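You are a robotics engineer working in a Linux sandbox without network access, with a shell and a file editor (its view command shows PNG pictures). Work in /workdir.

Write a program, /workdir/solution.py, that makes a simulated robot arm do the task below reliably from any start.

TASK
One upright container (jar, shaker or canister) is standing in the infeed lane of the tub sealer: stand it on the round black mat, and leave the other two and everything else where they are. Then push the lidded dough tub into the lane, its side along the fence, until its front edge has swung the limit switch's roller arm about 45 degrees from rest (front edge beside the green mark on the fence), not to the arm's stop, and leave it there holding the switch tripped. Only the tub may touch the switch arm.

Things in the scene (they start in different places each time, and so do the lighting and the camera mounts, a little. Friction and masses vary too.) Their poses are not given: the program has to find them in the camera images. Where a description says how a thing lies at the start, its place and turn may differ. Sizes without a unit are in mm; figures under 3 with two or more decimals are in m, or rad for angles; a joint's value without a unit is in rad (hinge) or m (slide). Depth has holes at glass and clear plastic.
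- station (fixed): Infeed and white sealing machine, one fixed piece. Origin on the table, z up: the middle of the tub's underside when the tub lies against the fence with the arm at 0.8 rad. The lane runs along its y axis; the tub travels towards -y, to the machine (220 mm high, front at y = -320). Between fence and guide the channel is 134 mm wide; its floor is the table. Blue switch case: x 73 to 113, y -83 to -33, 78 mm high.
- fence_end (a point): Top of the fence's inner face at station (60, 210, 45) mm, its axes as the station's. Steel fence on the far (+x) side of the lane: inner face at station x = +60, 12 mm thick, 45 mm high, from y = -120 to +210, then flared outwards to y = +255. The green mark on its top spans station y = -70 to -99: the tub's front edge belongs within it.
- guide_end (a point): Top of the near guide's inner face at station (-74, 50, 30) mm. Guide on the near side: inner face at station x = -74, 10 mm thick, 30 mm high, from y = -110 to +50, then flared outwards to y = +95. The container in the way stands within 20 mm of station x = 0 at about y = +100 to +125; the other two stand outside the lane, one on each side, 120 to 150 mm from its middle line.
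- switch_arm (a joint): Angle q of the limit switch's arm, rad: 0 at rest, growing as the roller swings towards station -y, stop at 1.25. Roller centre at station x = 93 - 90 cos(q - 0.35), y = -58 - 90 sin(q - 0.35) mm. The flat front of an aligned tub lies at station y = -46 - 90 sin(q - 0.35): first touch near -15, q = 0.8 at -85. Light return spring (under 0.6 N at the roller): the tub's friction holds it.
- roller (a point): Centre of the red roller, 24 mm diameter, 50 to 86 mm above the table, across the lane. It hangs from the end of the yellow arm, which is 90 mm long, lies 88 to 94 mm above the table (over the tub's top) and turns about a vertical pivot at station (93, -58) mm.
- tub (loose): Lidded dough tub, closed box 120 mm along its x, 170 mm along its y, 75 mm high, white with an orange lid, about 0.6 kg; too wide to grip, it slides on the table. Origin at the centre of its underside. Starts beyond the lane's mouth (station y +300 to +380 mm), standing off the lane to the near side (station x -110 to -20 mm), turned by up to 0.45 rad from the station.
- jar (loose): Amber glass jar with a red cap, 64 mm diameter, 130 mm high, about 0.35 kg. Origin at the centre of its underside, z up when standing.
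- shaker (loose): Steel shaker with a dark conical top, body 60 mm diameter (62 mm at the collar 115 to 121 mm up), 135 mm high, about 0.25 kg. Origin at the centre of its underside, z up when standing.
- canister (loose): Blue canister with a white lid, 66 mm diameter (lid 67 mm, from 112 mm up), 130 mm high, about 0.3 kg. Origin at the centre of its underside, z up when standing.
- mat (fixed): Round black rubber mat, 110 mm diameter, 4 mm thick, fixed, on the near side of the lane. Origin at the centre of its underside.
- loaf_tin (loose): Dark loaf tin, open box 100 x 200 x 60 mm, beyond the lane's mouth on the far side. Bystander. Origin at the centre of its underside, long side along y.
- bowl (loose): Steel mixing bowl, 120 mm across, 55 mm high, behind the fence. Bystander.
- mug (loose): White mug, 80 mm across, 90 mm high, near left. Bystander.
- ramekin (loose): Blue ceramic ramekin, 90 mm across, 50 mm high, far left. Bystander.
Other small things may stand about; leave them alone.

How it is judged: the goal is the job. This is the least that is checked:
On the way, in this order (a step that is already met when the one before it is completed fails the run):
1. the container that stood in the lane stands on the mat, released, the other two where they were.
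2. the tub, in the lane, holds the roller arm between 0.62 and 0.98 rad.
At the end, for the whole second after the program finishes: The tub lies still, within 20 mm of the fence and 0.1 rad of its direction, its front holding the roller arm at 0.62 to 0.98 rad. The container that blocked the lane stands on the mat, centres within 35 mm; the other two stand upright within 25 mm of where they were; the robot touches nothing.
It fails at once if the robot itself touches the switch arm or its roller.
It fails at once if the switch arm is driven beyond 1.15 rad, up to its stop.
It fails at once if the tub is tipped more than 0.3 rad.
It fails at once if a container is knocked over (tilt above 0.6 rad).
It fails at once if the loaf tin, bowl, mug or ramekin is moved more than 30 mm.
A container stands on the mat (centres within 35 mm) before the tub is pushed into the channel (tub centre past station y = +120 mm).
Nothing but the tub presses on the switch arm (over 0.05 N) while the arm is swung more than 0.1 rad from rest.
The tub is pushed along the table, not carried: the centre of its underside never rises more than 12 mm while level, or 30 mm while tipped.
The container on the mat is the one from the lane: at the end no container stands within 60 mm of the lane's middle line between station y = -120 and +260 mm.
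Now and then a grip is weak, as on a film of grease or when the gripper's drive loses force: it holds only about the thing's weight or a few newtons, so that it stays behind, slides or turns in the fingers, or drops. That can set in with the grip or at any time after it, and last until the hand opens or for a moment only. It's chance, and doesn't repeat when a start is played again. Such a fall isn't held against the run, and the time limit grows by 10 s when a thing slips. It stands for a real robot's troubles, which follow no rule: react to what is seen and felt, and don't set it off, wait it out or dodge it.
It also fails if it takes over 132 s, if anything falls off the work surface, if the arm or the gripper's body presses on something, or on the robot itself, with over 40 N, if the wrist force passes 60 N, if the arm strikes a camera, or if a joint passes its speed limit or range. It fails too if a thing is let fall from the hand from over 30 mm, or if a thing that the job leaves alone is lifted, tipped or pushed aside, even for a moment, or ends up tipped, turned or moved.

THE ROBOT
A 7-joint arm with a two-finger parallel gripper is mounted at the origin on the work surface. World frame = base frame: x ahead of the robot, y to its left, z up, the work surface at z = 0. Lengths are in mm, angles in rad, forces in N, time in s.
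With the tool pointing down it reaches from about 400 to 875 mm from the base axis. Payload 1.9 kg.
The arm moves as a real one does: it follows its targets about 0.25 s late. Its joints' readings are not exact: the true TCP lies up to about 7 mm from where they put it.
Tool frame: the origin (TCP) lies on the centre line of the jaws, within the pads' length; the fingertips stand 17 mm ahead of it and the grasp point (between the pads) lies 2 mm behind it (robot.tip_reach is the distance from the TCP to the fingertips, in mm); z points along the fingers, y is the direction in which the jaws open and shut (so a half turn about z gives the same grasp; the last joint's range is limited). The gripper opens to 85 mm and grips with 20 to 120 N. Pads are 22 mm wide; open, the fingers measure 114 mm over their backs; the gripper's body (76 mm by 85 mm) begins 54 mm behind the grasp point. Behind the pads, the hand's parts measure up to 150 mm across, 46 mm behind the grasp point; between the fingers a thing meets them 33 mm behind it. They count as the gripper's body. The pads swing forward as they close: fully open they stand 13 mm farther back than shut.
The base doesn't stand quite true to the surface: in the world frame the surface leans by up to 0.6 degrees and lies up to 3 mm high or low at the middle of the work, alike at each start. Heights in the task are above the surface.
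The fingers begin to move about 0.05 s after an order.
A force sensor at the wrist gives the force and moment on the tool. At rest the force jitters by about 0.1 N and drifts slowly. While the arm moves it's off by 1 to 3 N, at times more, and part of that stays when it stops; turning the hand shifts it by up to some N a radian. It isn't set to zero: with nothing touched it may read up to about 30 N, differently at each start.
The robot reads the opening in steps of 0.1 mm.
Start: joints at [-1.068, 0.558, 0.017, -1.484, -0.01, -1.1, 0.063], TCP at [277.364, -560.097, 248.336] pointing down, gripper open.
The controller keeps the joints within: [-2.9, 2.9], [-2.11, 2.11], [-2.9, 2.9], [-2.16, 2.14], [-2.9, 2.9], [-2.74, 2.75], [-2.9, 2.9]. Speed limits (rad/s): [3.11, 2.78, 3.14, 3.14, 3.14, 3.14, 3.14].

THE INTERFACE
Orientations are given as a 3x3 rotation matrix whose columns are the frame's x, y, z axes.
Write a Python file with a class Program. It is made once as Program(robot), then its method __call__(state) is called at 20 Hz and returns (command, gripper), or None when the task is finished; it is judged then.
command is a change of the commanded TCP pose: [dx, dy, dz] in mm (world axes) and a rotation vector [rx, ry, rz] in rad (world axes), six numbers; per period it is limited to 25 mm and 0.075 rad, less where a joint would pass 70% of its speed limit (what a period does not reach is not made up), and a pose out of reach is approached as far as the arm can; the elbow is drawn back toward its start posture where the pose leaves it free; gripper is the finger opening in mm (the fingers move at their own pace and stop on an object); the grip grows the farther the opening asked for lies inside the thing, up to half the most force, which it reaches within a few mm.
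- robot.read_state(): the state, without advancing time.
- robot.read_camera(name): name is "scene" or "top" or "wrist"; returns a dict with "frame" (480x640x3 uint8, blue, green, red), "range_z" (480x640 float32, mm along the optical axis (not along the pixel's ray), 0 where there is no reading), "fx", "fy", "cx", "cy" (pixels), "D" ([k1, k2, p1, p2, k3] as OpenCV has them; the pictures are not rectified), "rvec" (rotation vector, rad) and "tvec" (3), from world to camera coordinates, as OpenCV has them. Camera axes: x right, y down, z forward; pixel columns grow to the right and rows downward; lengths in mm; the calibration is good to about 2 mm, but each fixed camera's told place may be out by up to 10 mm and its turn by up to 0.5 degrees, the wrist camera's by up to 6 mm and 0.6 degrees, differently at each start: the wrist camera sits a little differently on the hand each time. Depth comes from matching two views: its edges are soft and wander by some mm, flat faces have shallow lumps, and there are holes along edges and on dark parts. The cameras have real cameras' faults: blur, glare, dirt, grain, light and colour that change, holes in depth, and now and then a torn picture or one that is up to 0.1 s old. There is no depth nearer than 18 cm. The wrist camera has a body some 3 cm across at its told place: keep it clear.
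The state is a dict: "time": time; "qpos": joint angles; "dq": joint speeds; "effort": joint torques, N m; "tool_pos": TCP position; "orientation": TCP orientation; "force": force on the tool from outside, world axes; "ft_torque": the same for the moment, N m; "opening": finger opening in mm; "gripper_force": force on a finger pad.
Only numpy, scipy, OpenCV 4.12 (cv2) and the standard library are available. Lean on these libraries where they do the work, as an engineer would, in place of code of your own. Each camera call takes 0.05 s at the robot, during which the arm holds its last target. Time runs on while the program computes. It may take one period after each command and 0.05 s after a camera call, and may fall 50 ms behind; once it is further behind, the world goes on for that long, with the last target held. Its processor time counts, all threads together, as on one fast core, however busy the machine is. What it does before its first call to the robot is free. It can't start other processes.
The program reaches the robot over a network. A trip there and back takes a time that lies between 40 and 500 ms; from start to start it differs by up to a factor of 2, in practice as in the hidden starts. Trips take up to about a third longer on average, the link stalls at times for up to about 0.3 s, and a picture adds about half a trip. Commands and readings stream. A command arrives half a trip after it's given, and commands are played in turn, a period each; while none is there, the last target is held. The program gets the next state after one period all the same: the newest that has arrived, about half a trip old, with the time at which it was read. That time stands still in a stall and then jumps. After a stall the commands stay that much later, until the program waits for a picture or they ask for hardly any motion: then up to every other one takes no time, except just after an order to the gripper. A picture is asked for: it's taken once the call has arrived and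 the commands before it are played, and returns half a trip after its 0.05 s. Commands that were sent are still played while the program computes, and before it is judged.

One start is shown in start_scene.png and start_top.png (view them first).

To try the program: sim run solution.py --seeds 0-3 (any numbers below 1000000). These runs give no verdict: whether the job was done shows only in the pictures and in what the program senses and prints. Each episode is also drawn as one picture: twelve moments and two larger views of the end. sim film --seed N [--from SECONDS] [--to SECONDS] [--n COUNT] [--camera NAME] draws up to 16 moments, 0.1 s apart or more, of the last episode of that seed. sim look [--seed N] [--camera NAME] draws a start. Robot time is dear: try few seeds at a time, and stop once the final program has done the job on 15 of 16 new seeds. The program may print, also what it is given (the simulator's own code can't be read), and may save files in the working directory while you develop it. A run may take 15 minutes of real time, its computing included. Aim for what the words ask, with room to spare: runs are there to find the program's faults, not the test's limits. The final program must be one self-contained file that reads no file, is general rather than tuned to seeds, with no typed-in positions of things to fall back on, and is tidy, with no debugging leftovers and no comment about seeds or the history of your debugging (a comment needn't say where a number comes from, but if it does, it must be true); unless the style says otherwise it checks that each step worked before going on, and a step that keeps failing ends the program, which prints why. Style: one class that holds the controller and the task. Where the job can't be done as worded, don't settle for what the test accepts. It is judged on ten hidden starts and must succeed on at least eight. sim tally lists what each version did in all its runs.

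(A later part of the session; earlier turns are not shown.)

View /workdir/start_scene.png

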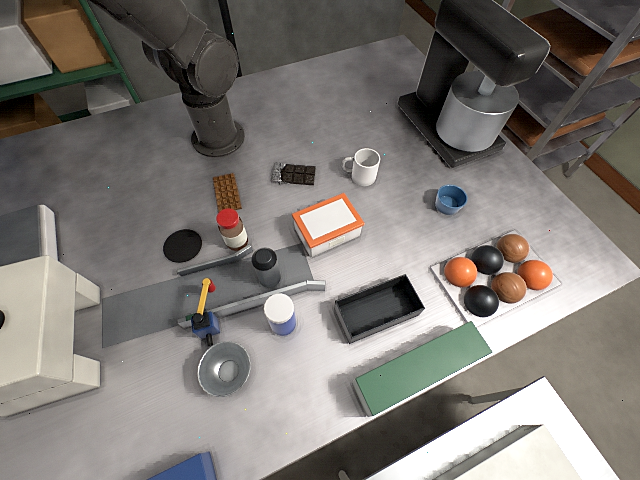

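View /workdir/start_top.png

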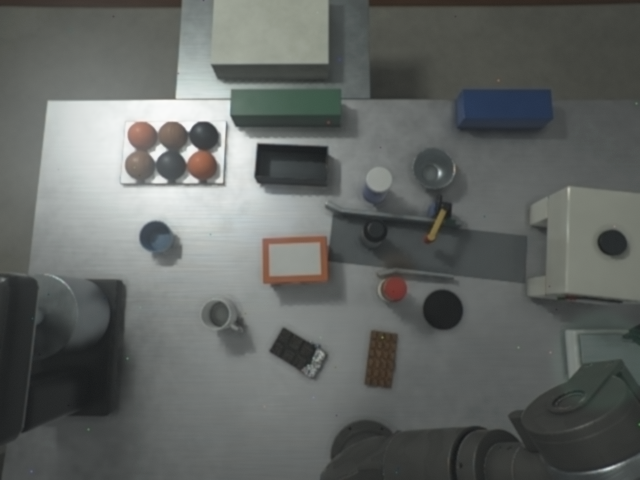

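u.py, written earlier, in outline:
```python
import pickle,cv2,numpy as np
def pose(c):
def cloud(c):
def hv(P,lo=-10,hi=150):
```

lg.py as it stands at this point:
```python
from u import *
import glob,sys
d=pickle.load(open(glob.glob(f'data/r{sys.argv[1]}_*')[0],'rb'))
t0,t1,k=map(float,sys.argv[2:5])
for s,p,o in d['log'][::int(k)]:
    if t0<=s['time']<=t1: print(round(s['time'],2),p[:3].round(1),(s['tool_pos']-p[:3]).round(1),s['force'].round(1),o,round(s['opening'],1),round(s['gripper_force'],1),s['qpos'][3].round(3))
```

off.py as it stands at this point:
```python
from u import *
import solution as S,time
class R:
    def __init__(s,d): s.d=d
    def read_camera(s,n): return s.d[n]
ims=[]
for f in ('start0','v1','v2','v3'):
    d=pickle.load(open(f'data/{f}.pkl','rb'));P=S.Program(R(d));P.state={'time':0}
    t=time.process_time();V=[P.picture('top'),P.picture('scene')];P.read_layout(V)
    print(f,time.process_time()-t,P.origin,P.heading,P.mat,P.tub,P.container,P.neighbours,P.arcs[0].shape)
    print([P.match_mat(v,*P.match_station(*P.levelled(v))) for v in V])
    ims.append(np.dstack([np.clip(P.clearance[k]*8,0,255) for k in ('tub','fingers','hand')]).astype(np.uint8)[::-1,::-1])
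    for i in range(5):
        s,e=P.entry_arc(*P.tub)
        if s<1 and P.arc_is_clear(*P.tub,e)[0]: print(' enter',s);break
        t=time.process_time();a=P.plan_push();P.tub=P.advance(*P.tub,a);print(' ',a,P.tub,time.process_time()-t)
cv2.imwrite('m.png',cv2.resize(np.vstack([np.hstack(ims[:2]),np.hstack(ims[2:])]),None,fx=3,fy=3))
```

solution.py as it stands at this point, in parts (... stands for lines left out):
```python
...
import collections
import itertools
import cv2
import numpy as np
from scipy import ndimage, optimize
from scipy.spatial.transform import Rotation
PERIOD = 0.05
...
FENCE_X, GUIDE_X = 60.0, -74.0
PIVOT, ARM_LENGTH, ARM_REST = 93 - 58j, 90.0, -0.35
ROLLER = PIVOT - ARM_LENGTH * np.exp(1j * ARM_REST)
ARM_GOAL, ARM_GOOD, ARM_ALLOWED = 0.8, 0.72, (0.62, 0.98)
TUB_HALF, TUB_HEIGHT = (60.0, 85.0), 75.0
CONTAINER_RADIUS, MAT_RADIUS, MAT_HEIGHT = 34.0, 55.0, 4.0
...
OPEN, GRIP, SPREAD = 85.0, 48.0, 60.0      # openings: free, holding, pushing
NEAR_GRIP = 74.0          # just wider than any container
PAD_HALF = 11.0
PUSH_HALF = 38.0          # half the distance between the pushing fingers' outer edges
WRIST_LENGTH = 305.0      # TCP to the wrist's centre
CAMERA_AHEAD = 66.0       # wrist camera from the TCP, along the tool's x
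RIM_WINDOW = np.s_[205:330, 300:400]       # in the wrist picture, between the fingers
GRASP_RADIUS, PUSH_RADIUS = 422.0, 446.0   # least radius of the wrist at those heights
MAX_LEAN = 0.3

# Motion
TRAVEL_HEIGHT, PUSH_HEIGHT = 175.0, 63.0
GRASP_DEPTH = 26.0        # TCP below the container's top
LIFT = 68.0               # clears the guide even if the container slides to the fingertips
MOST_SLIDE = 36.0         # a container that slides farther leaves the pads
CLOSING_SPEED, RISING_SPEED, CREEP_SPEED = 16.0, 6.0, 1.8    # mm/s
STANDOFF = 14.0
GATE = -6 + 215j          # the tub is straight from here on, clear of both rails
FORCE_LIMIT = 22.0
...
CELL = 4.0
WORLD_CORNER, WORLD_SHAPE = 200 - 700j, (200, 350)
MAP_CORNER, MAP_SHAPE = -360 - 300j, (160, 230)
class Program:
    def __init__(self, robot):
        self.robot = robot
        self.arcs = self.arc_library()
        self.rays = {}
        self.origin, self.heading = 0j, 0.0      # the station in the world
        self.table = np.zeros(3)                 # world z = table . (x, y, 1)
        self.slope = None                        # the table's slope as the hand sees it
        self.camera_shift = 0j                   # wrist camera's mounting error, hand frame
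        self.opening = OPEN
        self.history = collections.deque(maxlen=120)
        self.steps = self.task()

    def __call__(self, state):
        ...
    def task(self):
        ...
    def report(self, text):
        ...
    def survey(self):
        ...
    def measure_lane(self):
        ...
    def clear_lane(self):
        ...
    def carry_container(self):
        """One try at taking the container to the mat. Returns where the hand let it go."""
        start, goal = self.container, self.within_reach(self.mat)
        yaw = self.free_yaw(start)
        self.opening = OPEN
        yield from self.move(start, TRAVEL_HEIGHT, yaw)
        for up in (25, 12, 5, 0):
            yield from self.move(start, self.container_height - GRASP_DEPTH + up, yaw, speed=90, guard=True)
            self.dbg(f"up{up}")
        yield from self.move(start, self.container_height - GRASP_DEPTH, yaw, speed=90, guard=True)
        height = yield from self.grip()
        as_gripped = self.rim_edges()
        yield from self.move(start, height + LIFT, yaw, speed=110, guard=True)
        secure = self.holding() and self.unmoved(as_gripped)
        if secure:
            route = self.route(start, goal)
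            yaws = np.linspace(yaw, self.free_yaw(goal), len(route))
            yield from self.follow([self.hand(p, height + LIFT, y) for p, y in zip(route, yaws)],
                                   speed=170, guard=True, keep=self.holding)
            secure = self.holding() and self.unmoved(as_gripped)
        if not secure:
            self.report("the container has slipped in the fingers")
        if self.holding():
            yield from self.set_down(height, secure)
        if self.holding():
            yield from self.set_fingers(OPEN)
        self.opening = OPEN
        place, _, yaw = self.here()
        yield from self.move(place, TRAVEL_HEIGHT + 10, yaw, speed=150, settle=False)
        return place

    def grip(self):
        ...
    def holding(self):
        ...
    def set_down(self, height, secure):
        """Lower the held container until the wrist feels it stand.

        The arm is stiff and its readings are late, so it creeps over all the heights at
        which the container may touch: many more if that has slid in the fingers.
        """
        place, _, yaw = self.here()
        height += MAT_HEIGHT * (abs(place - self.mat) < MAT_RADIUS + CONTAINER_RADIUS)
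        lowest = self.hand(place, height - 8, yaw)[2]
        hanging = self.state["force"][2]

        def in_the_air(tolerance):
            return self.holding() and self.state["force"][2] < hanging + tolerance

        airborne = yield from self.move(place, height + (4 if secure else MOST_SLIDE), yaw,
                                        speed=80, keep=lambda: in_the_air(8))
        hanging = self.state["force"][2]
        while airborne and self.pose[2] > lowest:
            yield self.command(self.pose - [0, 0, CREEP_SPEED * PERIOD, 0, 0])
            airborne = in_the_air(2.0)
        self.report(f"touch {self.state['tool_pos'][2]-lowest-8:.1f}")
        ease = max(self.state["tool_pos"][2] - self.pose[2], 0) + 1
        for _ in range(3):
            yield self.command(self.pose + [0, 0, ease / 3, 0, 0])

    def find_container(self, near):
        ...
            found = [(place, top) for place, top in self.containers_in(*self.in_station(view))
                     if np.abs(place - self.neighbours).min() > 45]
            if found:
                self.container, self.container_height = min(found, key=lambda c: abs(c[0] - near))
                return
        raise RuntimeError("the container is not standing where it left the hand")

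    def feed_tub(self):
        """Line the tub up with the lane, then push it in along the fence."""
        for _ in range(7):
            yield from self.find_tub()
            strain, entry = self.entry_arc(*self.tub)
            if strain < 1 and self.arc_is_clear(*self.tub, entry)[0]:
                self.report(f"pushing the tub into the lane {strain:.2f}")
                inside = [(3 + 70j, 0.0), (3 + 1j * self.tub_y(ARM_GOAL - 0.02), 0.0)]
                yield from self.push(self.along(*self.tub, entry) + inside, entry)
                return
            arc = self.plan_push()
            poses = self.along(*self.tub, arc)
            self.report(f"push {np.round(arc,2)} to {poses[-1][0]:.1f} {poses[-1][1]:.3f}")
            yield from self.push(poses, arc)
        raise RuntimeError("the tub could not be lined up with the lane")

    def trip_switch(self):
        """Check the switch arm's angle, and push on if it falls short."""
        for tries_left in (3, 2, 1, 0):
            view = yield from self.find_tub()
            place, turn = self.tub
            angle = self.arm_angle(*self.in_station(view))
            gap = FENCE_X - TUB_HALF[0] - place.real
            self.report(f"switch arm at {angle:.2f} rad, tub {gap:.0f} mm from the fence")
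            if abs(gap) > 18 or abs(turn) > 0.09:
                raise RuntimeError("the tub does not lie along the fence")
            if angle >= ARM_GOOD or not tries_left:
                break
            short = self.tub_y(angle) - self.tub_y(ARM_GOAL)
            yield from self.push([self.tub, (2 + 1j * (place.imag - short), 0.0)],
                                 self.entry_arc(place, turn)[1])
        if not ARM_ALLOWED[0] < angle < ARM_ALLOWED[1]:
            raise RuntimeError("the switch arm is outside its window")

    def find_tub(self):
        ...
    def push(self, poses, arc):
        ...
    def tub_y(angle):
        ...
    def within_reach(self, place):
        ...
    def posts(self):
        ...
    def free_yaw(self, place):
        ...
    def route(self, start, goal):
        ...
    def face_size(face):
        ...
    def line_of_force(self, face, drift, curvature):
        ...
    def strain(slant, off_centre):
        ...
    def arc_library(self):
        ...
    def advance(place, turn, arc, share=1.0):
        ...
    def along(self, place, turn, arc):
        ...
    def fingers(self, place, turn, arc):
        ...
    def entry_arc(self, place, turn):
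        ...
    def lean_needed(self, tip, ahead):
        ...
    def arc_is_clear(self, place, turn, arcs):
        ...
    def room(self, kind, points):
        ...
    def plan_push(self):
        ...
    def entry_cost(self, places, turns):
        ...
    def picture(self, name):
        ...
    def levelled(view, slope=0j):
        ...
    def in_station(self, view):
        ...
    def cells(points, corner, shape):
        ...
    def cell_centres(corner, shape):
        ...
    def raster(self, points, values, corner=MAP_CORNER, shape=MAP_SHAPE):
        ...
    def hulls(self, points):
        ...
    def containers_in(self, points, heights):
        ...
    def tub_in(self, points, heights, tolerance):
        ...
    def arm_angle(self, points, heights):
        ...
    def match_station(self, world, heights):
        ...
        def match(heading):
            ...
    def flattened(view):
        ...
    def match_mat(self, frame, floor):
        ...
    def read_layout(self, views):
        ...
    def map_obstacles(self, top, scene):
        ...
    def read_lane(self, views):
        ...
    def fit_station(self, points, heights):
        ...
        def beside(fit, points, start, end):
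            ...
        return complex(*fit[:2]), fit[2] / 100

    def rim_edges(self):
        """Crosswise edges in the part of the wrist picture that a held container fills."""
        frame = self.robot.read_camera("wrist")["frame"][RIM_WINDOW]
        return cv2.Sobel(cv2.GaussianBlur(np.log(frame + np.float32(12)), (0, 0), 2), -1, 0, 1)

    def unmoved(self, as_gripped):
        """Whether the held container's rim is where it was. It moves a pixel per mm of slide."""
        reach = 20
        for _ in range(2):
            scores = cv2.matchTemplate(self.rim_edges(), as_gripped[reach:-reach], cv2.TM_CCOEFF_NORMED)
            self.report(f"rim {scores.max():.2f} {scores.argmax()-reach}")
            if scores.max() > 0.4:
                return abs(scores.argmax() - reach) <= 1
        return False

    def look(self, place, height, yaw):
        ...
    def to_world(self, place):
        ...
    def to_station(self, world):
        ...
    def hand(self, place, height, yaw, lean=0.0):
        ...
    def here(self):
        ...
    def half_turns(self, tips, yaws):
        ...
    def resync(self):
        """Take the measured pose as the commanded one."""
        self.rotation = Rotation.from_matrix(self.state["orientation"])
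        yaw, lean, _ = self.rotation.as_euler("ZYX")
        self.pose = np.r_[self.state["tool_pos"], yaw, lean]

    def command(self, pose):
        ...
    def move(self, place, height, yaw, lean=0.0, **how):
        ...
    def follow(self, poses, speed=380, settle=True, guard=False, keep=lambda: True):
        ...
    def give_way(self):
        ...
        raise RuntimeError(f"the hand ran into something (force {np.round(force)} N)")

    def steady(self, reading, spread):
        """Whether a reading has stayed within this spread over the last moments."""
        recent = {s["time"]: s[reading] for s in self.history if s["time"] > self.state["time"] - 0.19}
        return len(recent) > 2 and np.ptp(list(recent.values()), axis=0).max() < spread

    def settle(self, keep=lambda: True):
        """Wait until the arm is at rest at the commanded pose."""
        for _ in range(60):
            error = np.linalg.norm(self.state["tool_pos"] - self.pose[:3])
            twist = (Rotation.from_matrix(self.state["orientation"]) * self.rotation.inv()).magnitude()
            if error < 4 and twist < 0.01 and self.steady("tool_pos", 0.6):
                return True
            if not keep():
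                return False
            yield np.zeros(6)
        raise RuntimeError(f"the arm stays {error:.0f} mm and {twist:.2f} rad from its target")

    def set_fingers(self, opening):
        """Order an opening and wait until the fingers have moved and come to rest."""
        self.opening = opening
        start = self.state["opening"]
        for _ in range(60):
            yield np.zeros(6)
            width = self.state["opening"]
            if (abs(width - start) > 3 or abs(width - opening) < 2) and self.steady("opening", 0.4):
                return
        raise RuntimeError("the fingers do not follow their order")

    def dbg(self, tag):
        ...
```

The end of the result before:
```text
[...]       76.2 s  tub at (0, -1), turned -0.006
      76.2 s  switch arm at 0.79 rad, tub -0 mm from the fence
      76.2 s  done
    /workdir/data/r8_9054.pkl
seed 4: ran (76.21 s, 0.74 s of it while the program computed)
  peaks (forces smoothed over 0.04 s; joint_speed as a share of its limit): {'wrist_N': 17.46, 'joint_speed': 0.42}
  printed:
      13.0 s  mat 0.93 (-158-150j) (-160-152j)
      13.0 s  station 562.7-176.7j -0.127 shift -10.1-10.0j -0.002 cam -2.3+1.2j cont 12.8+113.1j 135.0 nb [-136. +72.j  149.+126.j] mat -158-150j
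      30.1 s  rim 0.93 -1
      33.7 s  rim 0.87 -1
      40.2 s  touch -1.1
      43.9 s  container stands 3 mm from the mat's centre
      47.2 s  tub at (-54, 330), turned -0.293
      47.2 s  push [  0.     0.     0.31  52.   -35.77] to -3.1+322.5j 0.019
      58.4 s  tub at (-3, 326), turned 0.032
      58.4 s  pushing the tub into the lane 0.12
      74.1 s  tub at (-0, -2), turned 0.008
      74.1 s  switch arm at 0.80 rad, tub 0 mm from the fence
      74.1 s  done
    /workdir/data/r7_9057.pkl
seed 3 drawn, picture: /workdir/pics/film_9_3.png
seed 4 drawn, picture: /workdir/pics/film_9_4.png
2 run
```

```bash
cd /workdir; cat > rim.py <<'E'
from u import *
import glob
I=[]
def ed(f): return cv2.Sobel(cv2.GaussianBlur(np.log(f[205:330,300:400] + np.float32(12)), (0, 0), 2), -1, 0, 1)
for r in (6,7,8):
    P=pickle.load(open(glob.glob(f'data/r{r}_*')[0],'rb'))['pics']
    F=[p[3]['frame'] for p in P[5:12]]
    ref=ed(F[4])[20:-20]
    for f in F:
        s=cv2.matchTemplate(ed(f),ref,cv2.TM_CCOEFF_NORMED);print(f'{s.max():.2f} {s.argmax()-20:3d}',end=' | ')
    print()
    I.append(np.hstack([cv2.rectangle(f.copy(),(300,205),(400,330),(0,255,0))[130:480,160:540] for f in (F[0],F[3],F[4],F[5],F[6])]))
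cv2.imwrite('m.png',np.vstack(I))
E
python3 rim.py
```

View /workdir/m.png

View /workdir/pics/film_9_3.png

```text
0.26 -20 | 0.85 -14 | 0.91  -6 | 0.94   0 | 1.00   0 | 0.98   0 | 0.97   0 | 
0.69 -17 | 0.87  -7 | 0.95   0 | 0.93   5 | 1.00   0 | 0.93  -1 | 0.87  -1 | 
0.54 -17 | 0.67  -6 | 0.91   1 | 0.92   6 | 1.00   0 | 0.88   0 | 0.57   1 |
```

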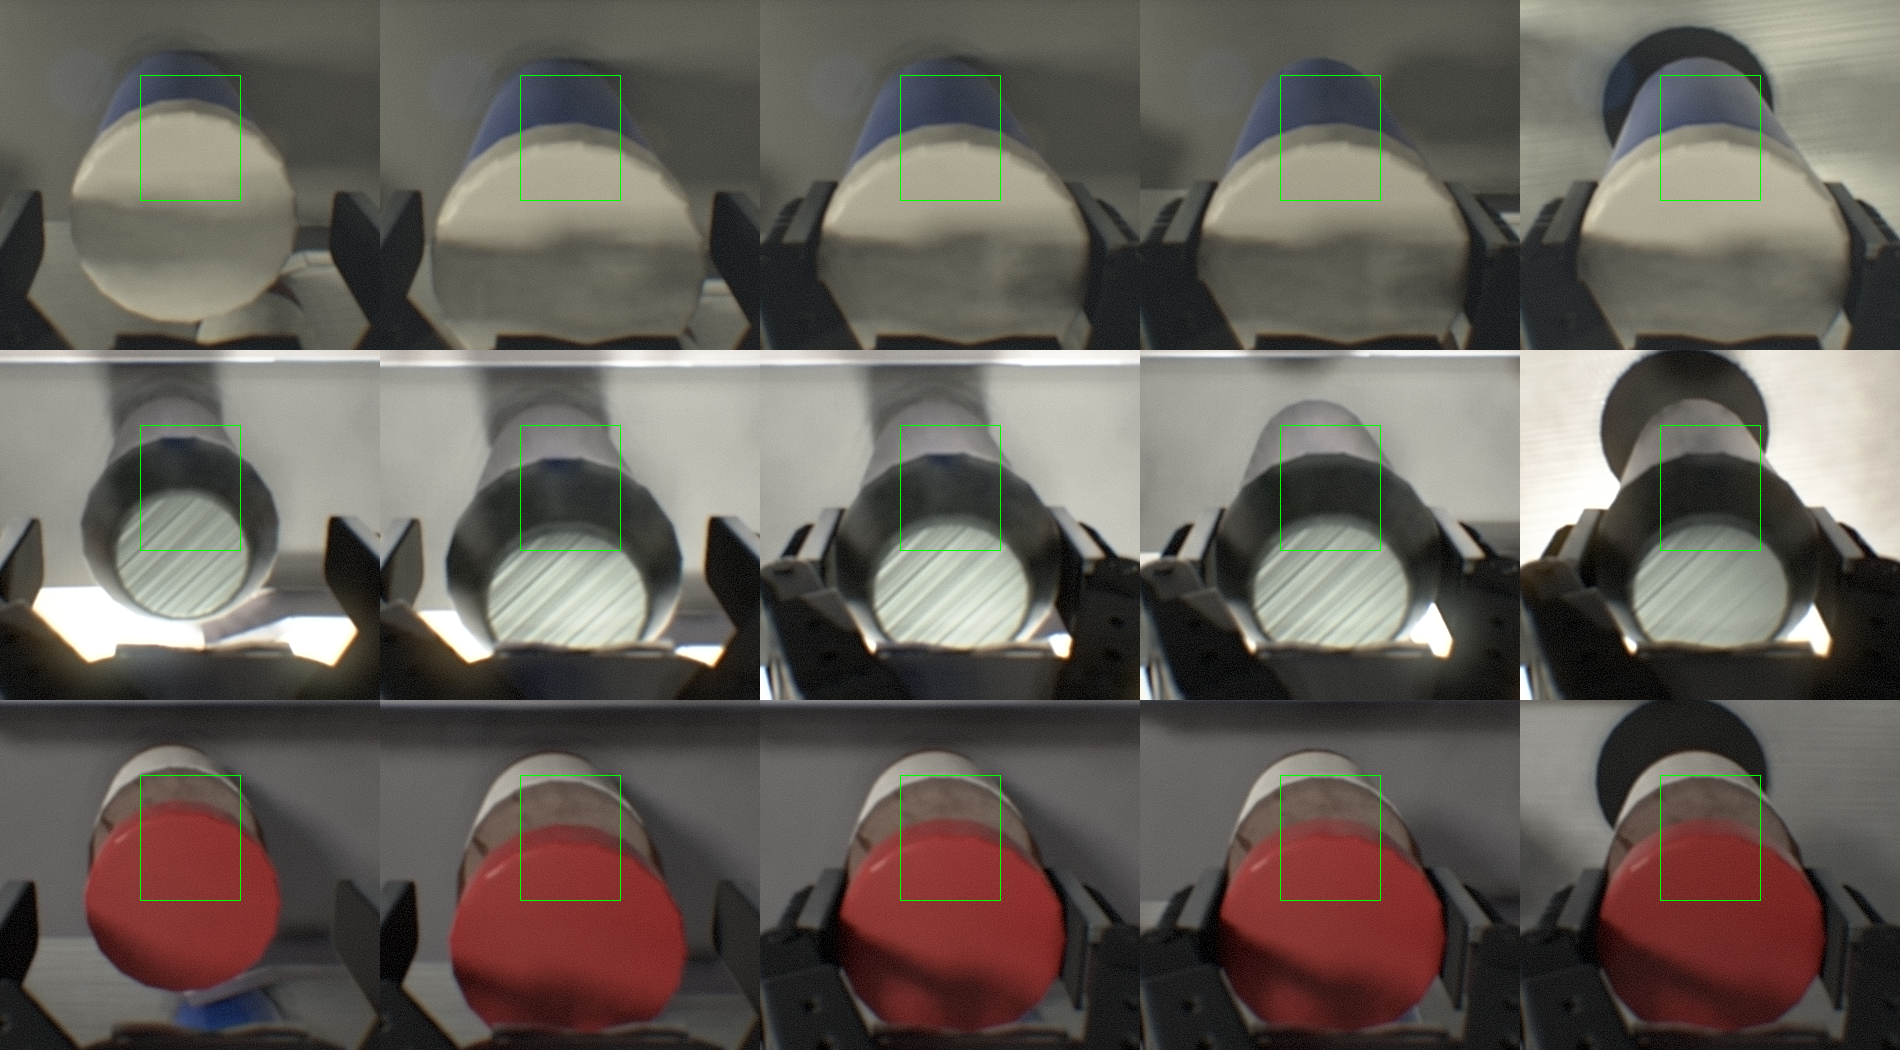

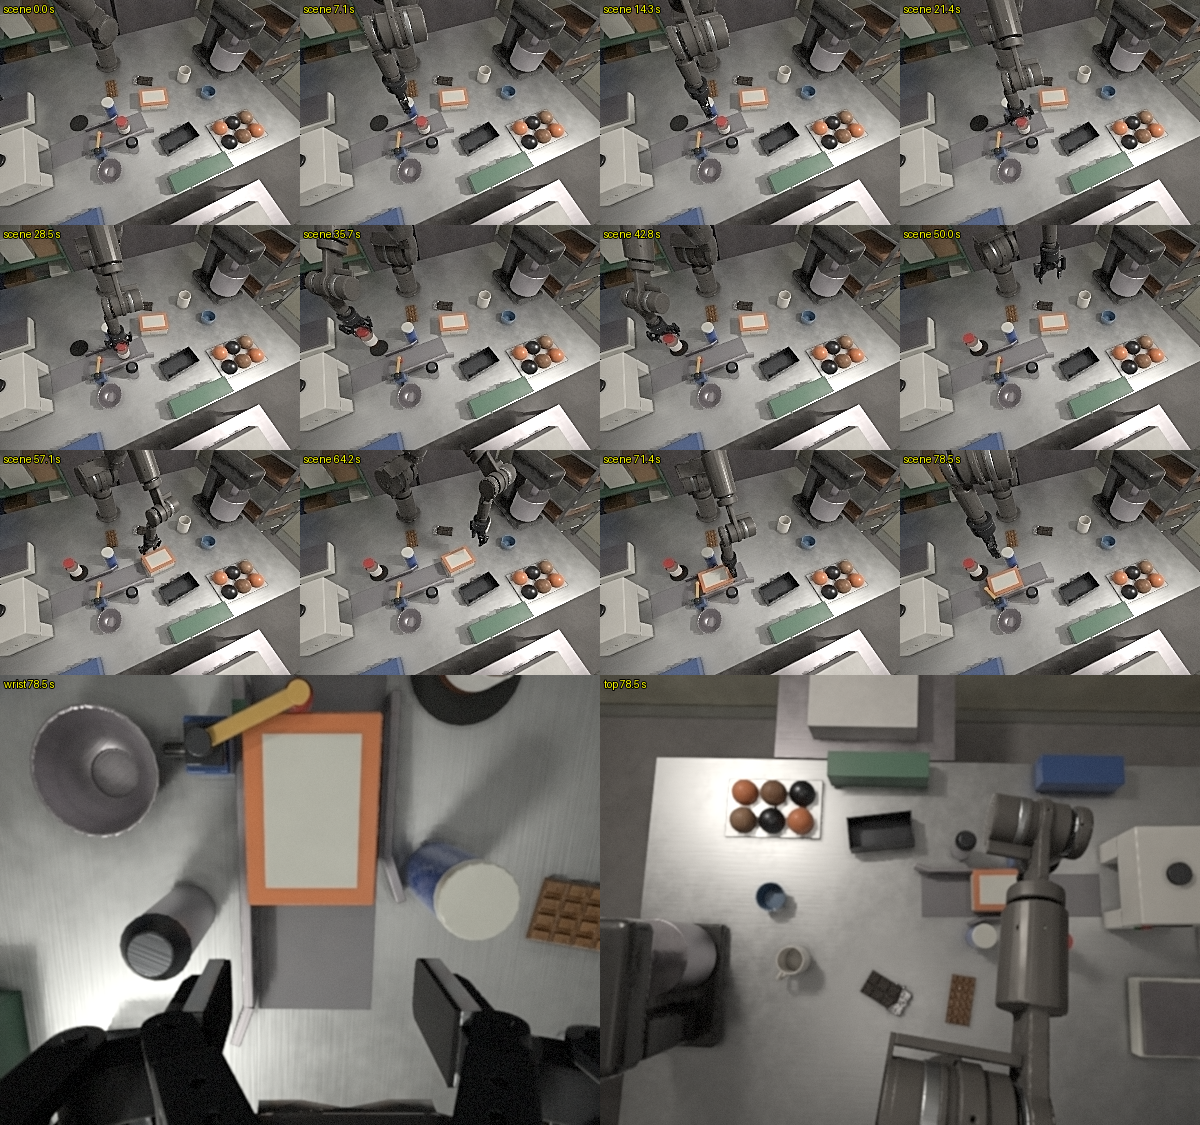

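```bash
cd /workdir; cat > off2.py <<'E'
from u import *
import solution as S,time,collections,copy
class R:
    def __init__(s,d): s.d=d
    def read_camera(s,n): return s.d[n]
rng=np.random.default_rng(1);C=collections.Counter();tm=0
for f in ('start0','v1','v2','v3'):
    d=pickle.load(open(f'data/{f}.pkl','rb'));P=S.Program(R(d));P.state={'time':0}
    P.read_layout([P.picture('top'),P.picture('scene')])
    for k in range(60):
        P.origin=complex(rng.uniform(545,595),rng.uniform(-180,-95));P.heading=rng.uniform(-.15,.15)
        e=lambda a,b: rng.choice([a,b,rng.uniform(a,b)])
        P.tub=t0=(complex(e(-110,-20),e(300,380)),e(-.45,.45));seq=[];n='X'
        try:
          for i in range(7):
            s,en=P.entry_arc(*P.tub)
            if s<1 and P.arc_is_clear(*P.tub,en)[0]: n=i;break
            t=time.process_time();a=P.plan_push();tm=max(tm,time.process_time()-t);p,th=P.advance(*P.tub,a);P.tub=(p+complex(*rng.normal(0,2,2)),th+rng.normal(0,.015));seq.append((int(a[0]),int(a[3]),np.round(P.tub[0]),round(th,2)))
        except RuntimeError as x: n='E'
        C[n]+=1
        if n not in(0,1,2): print(f,n,np.round(P.origin),round(P.heading,2),np.round(t0[0]),round(t0[1],2),'r',round(abs(P.to_world(t0[0]))),[f'{a} {b} {c} {d}' for a,b,c,d in seq])
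print(C,tm)
E
python3 off2.py
cat >> rim.py <<'E'
def ed(f):
    l=cv2.GaussianBlur(np.log(f[205:330,300:400] + np.float32(12)), (0, 0), 2)
    return cv2.Sobel(l-.7*l.mean(2,keepdims=True), -1, 0, 1)
for r in (6,7,8):
    P=pickle.load(open(glob.glob(f'data/r{r}_*')[0],'rb'))['pics']
    F=[p[3]['frame'] for p in P[5:12]]
    ref=ed(F[4])[20:-20]
    for f in F:
        s=cv2.matchTemplate(ed(f),ref,cv2.TM_CCOEFF_NORMED);print(f'{s.max():.2f} {s.argmax()-20:3d}',end=' | ')
    print()
E
python3 rim.py
```

```text
v3 E (549-172j) 0.14 (-110+300j) -0.26 r 412 ['2 46 (-150+317j) 0.11']
Counter({1: 202, 0: 26, 2: 11, 'E': 1}) 0.0930365609999999
0.26 -20 | 0.85 -14 | 0.91  -6 | 0.94   0 | 1.00   0 | 0.98   0 | 0.97   0 | 
0.69 -17 | 0.87  -7 | 0.95   0 | 0.93   5 | 1.00   0 | 0.93  -1 | 0.87  -1 | 
0.54 -17 | 0.67  -6 | 0.91   1 | 0.92   6 | 1.00   0 | 0.88   0 | 0.57   1 | 
0.38 -20 | 0.88 -13 | 0.93  -6 | 0.95  -1 | 1.00   0 | 0.98   0 | 0.97   0 | 
0.70 -17 | 0.87  -7 | 0.95   0 | 0.92   5 | 1.00   0 | 0.90  -1 | 0.85  -1 | 
0.73 -19 | 0.86  -7 | 0.95   0 | 0.95   6 | 1.00   0 | 0.94   0 | 0.86   0 |
```

```bash
cd /workdir; python3 - <<'E'
import re
s=open('solution.py').read()
def sub(a,b,new):
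    global s
    i=s.index(a);j=s.index(b,i);s=s[:i]+new+s[j:]
def rep(a,b):
    global s
    assert a in s,a
    s=s.replace(a,b)
sub("        for up in (25","        yield from self.move(start, self.container_height - GRASP_DEPTH, yaw","")
s=s[:s.index("\n    def dbg")]
s=re.sub(r'\n *self.report\(f"(touch|mat|station|rim) .*','',s)
rep('self.report(f"pushing the tub into the lane {strain:.2f}")','self.report("pushing the tub into the lane")')
sub("            poses = self.along(*self.tub, arc)","        raise RuntimeError(\"the tub could not",'''            self.report(f"lining the tub up with a push of {arc[3]:.0f} mm")
            yield from self.push(self.along(*self.tub, arc), arc)
''')
rep("422.0, 446.0","424.0, 444.0");rep("MAX_LEAN = 0.3\n","MAX_LEAN = 0.36\n")
rep('''        if self.holding():
            yield from self.set_down(height, secure)
''','''        let_go = self.to_station(complex(*self.state["tool_pos"][:2]))
        if self.holding():
            yield from self.set_down(height, secure)
''')
rep('''speed=150, settle=False)
        return place
''','''speed=150, settle=False)
        return let_go
''')
sub("        airborne = yield from","    def feed_tub",'''        if not (yield from self.move(place, height + (4 if secure else MOST_SLIDE), yaw,
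                                     speed=80, keep=lambda: in_the_air(8))):
            yield from self.ease_off()
            yield from self.settle(keep=self.holding)
        hanging = min(self.state["force"][2], hanging + 4)
        while in_the_air(2) and self.pose[2] > lowest:
            yield self.command(self.pose - [0, 0, CREEP_SPEED * PERIOD, 0, 0])
        yield from self.ease_off()

    def ease_off(self):
        """Take back the descent that the arm has not made yet."""
        rise = max(self.state["tool_pos"][2] - self.pose[2], 0) + 1
        for _ in range(3):
            yield self.command(self.pose + [0, 0, rise / 3, 0, 0])

    def find_container(self, near):
        """Look for the carried container, upright, round where it was let go."""
        for height in (290, 420, 340, 290):
            view = yield from self.look(near, height, self.here()[2])
            found = [(place, top) for place, top in self.containers_in(*self.in_station(view))
                     if np.abs(place - self.neighbours).min() > 45]
            if found:
                self.container, self.container_height = min(found, key=lambda c: abs(c[0] - near))
                if abs(self.container - near) < 30:
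                    return
                near = self.container
        raise RuntimeError("the container is not standing near where it left the hand")

''')
sub("        frame = self.robot.read_camera(\"wrist\")[\"frame\"]","    def unmoved",'''        frame = self.robot.read_camera("wrist")["frame"][RIM_WINDOW]
        smooth = cv2.GaussianBlur(np.log(frame + np.float32(12)), (0, 0), 2)
        return cv2.Sobel(smooth - 0.7 * smooth.mean(axis=2, keepdims=True), -1, 0, 1)

''')
rep('"""Crosswise edges in the part of the wrist picture that a held container fills."""','"""Crosswise edges, of colour more than of shade, on the held container."""')
rep("It moves a pixel per mm of slide.","A mm of slide is about a pixel.")
rep("reach) <= 1","reach) <= 2")
sub("    def settle(self","    def set_fingers",'''    def settle(self, keep=lambda: True):
        """Wait until the arm is at rest at the commanded pose; False if keep() ended it."""
        for _ in range(60):
            error = np.linalg.norm(self.state["tool_pos"] - self.pose[:3])
            twist = (Rotation.from_matrix(self.state["orientation"]) * self.rotation.inv()).magnitude()
            if not keep():
                return False
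            if error < 4 and twist < 0.01 and self.steady("tool_pos", 0.6):
                return True
            yield np.zeros(6)
        if error > 12 or twist > 0.05:
            raise RuntimeError(f"the arm stays {error:.0f} mm and {twist:.2f} rad from its target")
        self.resync()    # at the edge of its reach the arm stops a little short
        return True

''')
rep('''        self.pose = np.r_[self.state["tool_pos"], yaw, lean]''','''        yaw = np.unwrap([self.pose[3], yaw])[1]
        self.pose = np.r_[self.state["tool_pos"], yaw, lean]''')
rep("        self.opening = OPEN\n        self.history","        self.pose = np.zeros(5)                  # commanded, in the world\n        self.opening = OPEN\n        self.history")
rep('''            view = yield from self.find_tub()
            place, turn = self.tub
''','''            view = yield from self.find_tub()
            place, turn = self.tub
''')
open('solution.py','w').write(s)
E
python3 off2.py
cat > inj.py <<'E'

PUSH_RADIUS = 528.0
_Q = Program
class Program(_Q):
    n=0
    def __call__(s, st):
        o=_Q.__call__(s,st)
        if o is None: return o
        if s.opening==GRIP and st['gripper_force']>30 and s.n==0 and s.here()[1]>135: s.n=1; s.w=st['opening']
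        if 0<s.n<4: s.n+=1; return o[0], s.w+2.5
        return o
    def lean_needed(s,*a):
        return _Q.lean_needed(s,*a)
    def push(s,poses,arc):
        global PUSH_RADIUS
        yield from _Q.push(s,poses,arc); print('planned',poses[-1],arc,'lean',s.pose[4]); PUSH_RADIUS=444.
E
cat solution.py dev_tail.py inj.py > dev.py; sim run dev.py --seeds 1
```

```text
v2 3 (553-102j) 0.15 (-20+368j) -0.45 r 545 ['1 120 (24+479j) -0.09', '1 16 (26+495j) -0.09', '2 46 (-21+491j) 0.15']
Counter({1: 203, 0: 25, 2: 11, 3: 1}) 0.08523470499999997
seed 1: ran (77.9 s, 0.77 s of it while the program computed)
  peaks (forces smoothed over 0.04 s; joint_speed as a share of its limit): {'wrist_N': 11.4, 'joint_speed': 0.42}
  printed:
      34.8 s  container stands 3 mm from the mat's centre
      37.7 s  tub at (-80, 334), turned -0.083
      37.7 s  lining the tub up with a push of 40 mm
    planned (np.complex128(-119.00320203393592+343.27522157770244j), np.float64(0.23715651533868753)) [  2.    -0.32   0.32  40.   -37.  ] lean 0.0
      48.9 s  tub at (-123, 342), turned 0.241
      48.9 s  lining the tub up with a push of 111 mm
    planned (np.complex128(-13.64148138273319+356.8652996519721j), np.float64(0.01945574990338625)) [  0.          0.         -0.222     111.          7.6282888] lean 0.24587139357424978
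      59.8 s  tub at (-16, 356), turned 0.019
      59.8 s  pushing the tub into the lane
    planned ((3+1.4816277813710244j), 0.0) [ 3.00000000e+00  5.89380001e-02 -1.86616124e-02  1.41783680e+02
     -2.41838372e+00] lean 0.0
      75.9 s  tub at (-1, 1), turned -0.003
      75.9 s  switch arm at 0.75 rad, tub 1 mm from the fence
      75.9 s  done
    /workdir/data/r9_12522.pkl
seed 1 drawn, picture: /workdir/pics/film_10_1.png
1 run
```

```bash
cd /workdir; python3 lg.py 9 19 33 3 | cut -c1-120
```

View /workdir/pics/film_10_1.png

```text
19.11 [572.7 -38.  112. ] [-0.3 -0.3 -3. ] [ 1.5 -6.7 -7.3] 54.00000000000007 60.3 28.0 -1.744
19.26 [572.7 -38.  112.9] [-0.5 -0.3 -3. ] [ 1.9 -6.8 -7.4] 51.60000000000008 58.5 63.2 -1.744
19.41 [572.7 -38.  113.8] [-0.7 -0.3 -2.9] [ 2.1 -6.4 -7.2] 49.20000000000009 58.4 63.9 -1.744
19.53 [572.7 -38.  114.1] [-0.9 -0.3 -2.5] [ 2.2 -6.6 -7.2] 48.0 58.4 63.9 -1.744
19.71 [572.7 -38.  114.1] [-1.1 -0.3 -1.5] [ 1.7 -6.6 -7.1] 48.0 58.4 63.9 -1.744
19.86 [572.7 -38.  114.1] [-1.3 -0.3 -0.7] [ 2.  -6.5 -7.2] 48.0 58.4 63.9 -1.744
20.0 [572.7 -38.  114.1] [-1.4 -0.3 -0.1] [ 1.9 -6.3 -7.3] 48.0 58.4 63.9 -1.744
20.62 [572.7 -38.  115.8] [-0.1 -0.3 -0.9] [ 1.8 -6.7 -7.2] 48.0 58.4 63.9 -1.743
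20.77 [572.7 -38.  125.1] [  0.2  -0.3 -10. ] [ 1.8 -6.5 -7.2] 48.0 58.4 63.9 -1.742
20.93 [572.7 -38.  140.2] [  0.1  -0.2 -25.1] [ 1.9 -6.6 -7. ] 48.0 58.4 63.9 -1.742
21.08 [572.7 -38.  155.8] [ -0.3  -0.2 -40.3] [ 1.6 -6.6 -7.5] 48.0 58.4 63.9 -1.742
21.23 [572.7 -38.  169.7] [ -0.3  -0.4 -49.5] [ 1.7 -6.6 -8.3] 48.0 58.4 64.0 -1.739
21.38 [572.7 -38.  176.1] [  0.1  -0.4 -44.6] [ 1.5 -7.  -7.6] 48.0 60.9 16.5 -1.732
21.52 [572.7 -38.  176.6] [  0.4  -0.3 -30.6] [ 1.5 -6.3 -7.2] 48.0 58.4 63.9 -1.722
21.68 [572.7 -38.  176.6] [  0.5  -0.4 -15.3] [ 2.3 -6.4 -6.4] 48.0 58.4 63.9 -1.71
21.83 [572.7 -38.  176.6] [ 0.5 -0.5 -4.9] [ 2.  -6.4 -6.3] 48.0 58.4 63.9 -1.702
21.98 [572.7 -38.  176.6] [ 0.2 -0.6 -0.9] [ 1.6 -6.8 -7.2] 48.0 58.4 63.9 -1.699
22.12 [572.7 -38.  176.6] [ 0.1  0.4 -0. ] [ 1.8 -6.  -7.3] 48.0 58.4 63.9 -1.698
22.74 [572.3 -38.8 176.7] [0.6 0.5 1. ] [ 1.9 -6.6 -7.2] 48.0 58.4 63.9 -1.697
22.9 [567.4 -47.8 176.7] [5.5 9.4 0.9] [ 2.  -6.3 -7. ] 48.0 58.4 63.9 -1.697
23.04 [556.7 -67.4 176.9] [16.3 29.   0.7] [ 1.8 -6.3 -7.2] 48.0 58.4 63.9 -1.697
23.19 [544.7 -89.4 177.1] [28.3 50.7  0.6] [ 2.  -6.2 -7.2] 48.0 58.4 63.9 -1.697
23.35 [ 532.7 -111.4  177.4] [40.4 68.6  2.1] [ 1.3 -6.  -7. ] 48.0 58.4 63.9 -1.697
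23.49 [ 520.6 -133.4  177.6] [46.1 79.4  1.9] [ 2.3 -6.9 -7.6] 48.0 58.4 63.9 -1.712
23.65 [ 508.6 -155.4  177.8] [45.9 81.2  0.9] [ 0.9 -6.1 -7.1] 48.0 58.4 63.9 -1.738
23.8 [ 493.2 -174.9  178. ] [49.1 77.9  0.8] [ 2.2 -6.8 -7. ] 48.0 58.4 63.9 -1.76
23.94 [ 475.8 -192.9  178.3] [55.1 76.   0.4] [ 2.5 -6.  -7. ] 48.0 58.4 63.9 -1.778
24.09 [ 458.4 -211.   178.6] [60.6 72.3  0.3] [ 1.8 -5.8 -6.9] 48.0 58.4 63.9 -1.795
24.23 [ 441.6 -228.4  178.9] [64.9 69.6  0.1] [ 1.9 -6.3 -7. ] 48.0 58.4 63.9 -1.811
24.39 [ 431.3 -239.1  179.1] [58.5 60.   0.2] [ 1.6 -7.  -7.4] 48.0 58.4 63.9 -1.834
24.55 [ 429.4 -241.1  179.1] [43.1 43.1  0.6] [ 2.2 -6.4 -7.5] 48.0 58.4 63.9 -1.857
24.69 [ 429.4 -241.1  179.1] [27.2 26.5  0.9] [ 2.  -6.  -7.6] 48.0 58.4 63.9 -1.876
24.85 [ 429.4 -241.1  179.1] [11.7 10.7  1.2] [ 1.9 -6.8 -6.7] 48.0 58.4 63.9 -1.892
24.98 [ 429.4 -241.1  179.1] [4.6 3.7 1.2] [ 1.8 -7.  -7.7] 48.0 58.4 63.9 -1.899
25.15 [ 429.4 -241.1  179.1] [1.3 0.8 0.9] [ 2.  -6.4 -7. ] 48.0 58.4 63.9 -1.903
25.29 [ 429.4 -241.1  179.1] [0.6 0.3 0.8] [ 2.2 -6.2 -6.9] 48.0 58.4 63.9 -1.903
25.91 [ 429.4 -241.1  178.7] [ 0.1 -0.3  1.4] [ 2.1 -6.2 -7.2] 48.0 58.4 63.9 -1.904
26.07 [ 429.4 -241.1  174.1] [ 0.1 -0.3  5.9] [ 1.9 -6.1 -7.1] 48.0 58.4 63.9 -1.904
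26.22 [ 429.4 -241.1  164.1] [ 0.1 -0.3 15.9] [ 2.1 -6.3 -7. ] 48.0 58.4 63.9 -1.904
26.36 [ 429.4 -241.1  152.8] [-0.  -0.3 27.1] [ 2.3 -6.1 -7.2] 48.0 58.4 63.9 -1.904
26.52 [ 429.4 -241.1  141.6] [ 0.5 -0.8 37.8] [ 1.8 -6.2 -7.1] 48.0 58.4 63.9 -1.906
26.68 [ 429.4 -241.1  130.4] [ 0.7 -1.1 43.8] [ 1.8 -6.6 -6.4] 48.0 58.4 64.0 -1.912
26.82 [ 429.4 -241.1  121.8] [-0.3 -1.5 41.5] [ 1.5 -6.8 -7. ] 48.0 58.4 63.9 -1.92
26.97 [ 429.4 -241.1  119.2] [-1.2 -2.1 32.5] [ 1.7 -6.2 -6.8] 48.0 58.4 63.9 -1.929
27.12 [ 429.4 -241.1  119.1] [-0.9 -1.7 20.8] [ 1.6 -6.8 -6.5] 48.0 58.4 63.9 -1.939
27.27 [ 429.4 -241.1  119.1] [-0.3 -0.7 10.5] [ 2.3 -6.2 -7.1] 48.0 58.4 63.9 -1.946
27.42 [ 429.4 -241.1  119.1] [-0.3 -0.5  4.3] [ 1.9 -6.4 -7.1] 48.0 58.4 63.9 -1.95
27.57 [ 429.4 -241.1  119.1] [-0.  -0.4  2. ] [ 1.6 -6.4 -7.1] 48.0 58.4 63.9 -1.952
27.73 [ 429.4 -241.1  119. ] [ 0.2 -0.5  1.6] [ 1.8 -6.2 -7.1] 48.0 58.4 63.9 -1.952
27.87 [ 429.4 -241.1  118.7] [ 0.1 -0.4  1.5] [ 1.6 -6.3 -7.1] 48.0 58.4 63.9 -1.952
28.02 [ 429.4 -241.1  118.5] [ 0.1 -0.4  1.7] [ 1.7 -6.3 -6.8] 48.0 58.4 63.9 -1.952
28.17 [ 429.4 -241.1  118.2] [ 0.1 -0.3  1.8] [ 1.9 -6.2 -6.9] 48.0 58.4 63.9 -1.952
28.32 [ 429.4 -241.1  117.9] [ 0.2 -0.3  1.9] [ 2.  -6.5 -6.9] 48.0 58.4 63.9 -1.952
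28.46 [ 429.4 -241.1  117.6] [ 0.2 -0.3  1.9] [ 1.9 -6.5 -7. ] 48.0 58.4 63.9 -1.952
28.62 [ 429.4 -241.1  117.4] [ 0.4 -0.3  1.9] [ 2.  -6.5 -7.1] 48.0 58.4 63.9 -1.952
28.77 [ 429.4 -241.1  117.1] [ 0.4 -0.3  1.9] [ 1.8 -6.7 -7. ] 48.0 58.4 63.9 -1.952
28.92 [ 429.4 -241.1  116.8] [ 0.5 -0.3  1.9] [ 1.9 -6.5 -7. ] 48.0 58.4 63.9 -1.952
29.07 [ 429.4 -241.1  116.6] [ 0.6 -0.3  2. ] [ 2.1 -6.2 -7. ] 48.0 58.4 63.9 -1.952
29.2 [ 429.4 -241.1  116.3] [ 0.7 -0.3  2. ] [ 2.  -6.4 -6.8] 48.0 58.4 63.9 -1.952
29.37 [ 429.4 -241.1  116. ] [-0.3  0.1  1.6] [ 1.8 -6.1 -6.9] 48.0 58.4 63.9 -1.954
29.52 [ 429.4 -241.1  115.8] [-0.6 -0.6  1.7] [ 2.  -6.5 -7. ] 48.0 58.4 63.9 -1.954
29.67 [ 429.4 -241.1  115.5] [-0.6 -0.6  1.8] [ 2.2 -6.2 -6.9] 48.0 58.4 63.9 -1.954
29.82 [ 429.4 -241.1  115.2] [-0.2  0.1  1.8] [ 2.  -6.5 -7. ] 48.0 58.4 64.0 -1.954
29.97 [ 429.4 -241.1  114.9] [-0.   0.1  1.8] [ 2.  -6.3 -6.8] 48.0 58.4 64.0 -1.954
30.12 [ 429.4 -241.1  114.7] [0.  0.1 1.8] [ 1.8 -6.4 -7. ] 48.0 58.4 63.9 -1.954
30.27 [ 429.4 -241.1  114.4] [0.1 0.  1.9] [ 1.9 -6.3 -6.9] 48.0 58.4 64.0 -1.954
30.43 [ 429.4 -241.1  114.1] [-0.  -0.4  1.9] [ 2.3 -6.6 -7.1] 48.0 58.4 64.0 -1.954
30.57 [ 429.4 -241.1  113.9] [-0.2 -0.7  2.1] [ 1.9 -6.4 -7. ] 48.0 58.4 64.0 -1.954
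30.72 [ 429.4 -241.1  113.6] [-0.1 -0.8  2.1] [ 2.1 -6.  -6.9] 48.0 58.4 63.9 -1.954
30.88 [ 429.4 -241.1  113.3] [-0.  -0.8  2.1] [ 2.  -6.2 -7. ] 48.0 58.4 63.9 -1.954
31.01 [ 429.4 -241.1  113.1] [ 0.1 -0.9  2.2] [ 1.9 -6.3 -6.9] 48.0 58.4 63.9 -1.954
31.17 [ 429.4 -241.1  112.8] [ 0.2 -0.6  2.1] [ 1.9 -6.2 -7. ] 48.0 58.4 64.0 -1.954
31.32 [ 429.4 -241.1  113.6] [ 0.3 -0.7  1. ] [ 1.6 -6.2 -4.7] 48.0 58.4 64.4 -1.954
31.47 [ 429.4 -241.1  115.7] [ 0.4 -0.7 -1.1] [ 1.2 -6.2 -0.5] 85.0 58.4 65.2 -1.954
31.62 [ 429.4 -241.1  115.7] [ 0.4 -0.8 -1.2] [ 0.4 -5.9  5.8] 85.0 58.4 66.5 -1.954
31.77 [ 429.4 -241.1  115.7] [ 0.4 -0.8 -1.2] [ 0.3 -6.1  7.6] 85.0 58.4 66.9 -1.954
31.93 [ 429.4 -241.1  115.7] [ 0.7 -0.3 -1.2] [ 2.1 -6.6 -3.5] 85.0 73.5 0.0 -1.954
32.08 [ 429.4 -241.1  115.7] [ 0.7 -0.1 -1.2] [ 1.9 -6.3 -3.8] 85.0 85.0 0.0 -1.954
32.22 [ 429.4 -241.1  115.8] [-0.1  0.4 -1.4] [ 1.6 -6.5 -3.5] 85.0 85.0 0.0 -1.954
32.37 [ 429.4 -241.1  120.9] [-0.2  0.5 -5.7] [ 2.  -6.2 -3.9] 85.0 85.0 0.0 -1.954
32.51 [ 429.4 -241.1  137.3] [ -0.1   0.4 -21.4] [ 1.9 -6.4 -3.2] 85.0 85.0 0.0 -1.954
32.67 [ 429.4 -241.1  158.7] [ -0.1   0.5 -42.5] [ 1.8 -6.4 -3.5] 85.0 85.0 0.0 -1.954
32.82 [ 429.4 -241.1  177.9] [ -1.5   0.3 -60.3] [ 2.2 -6.2 -3.9] 85.0 85.0 0.0 -1.954
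32.98 [ 429.4 -241.1  186.7] [ -4.4   2.  -61.3] [ 0.9 -5.9 -3.8] 85.0 85.0 0.0 -1.953
```

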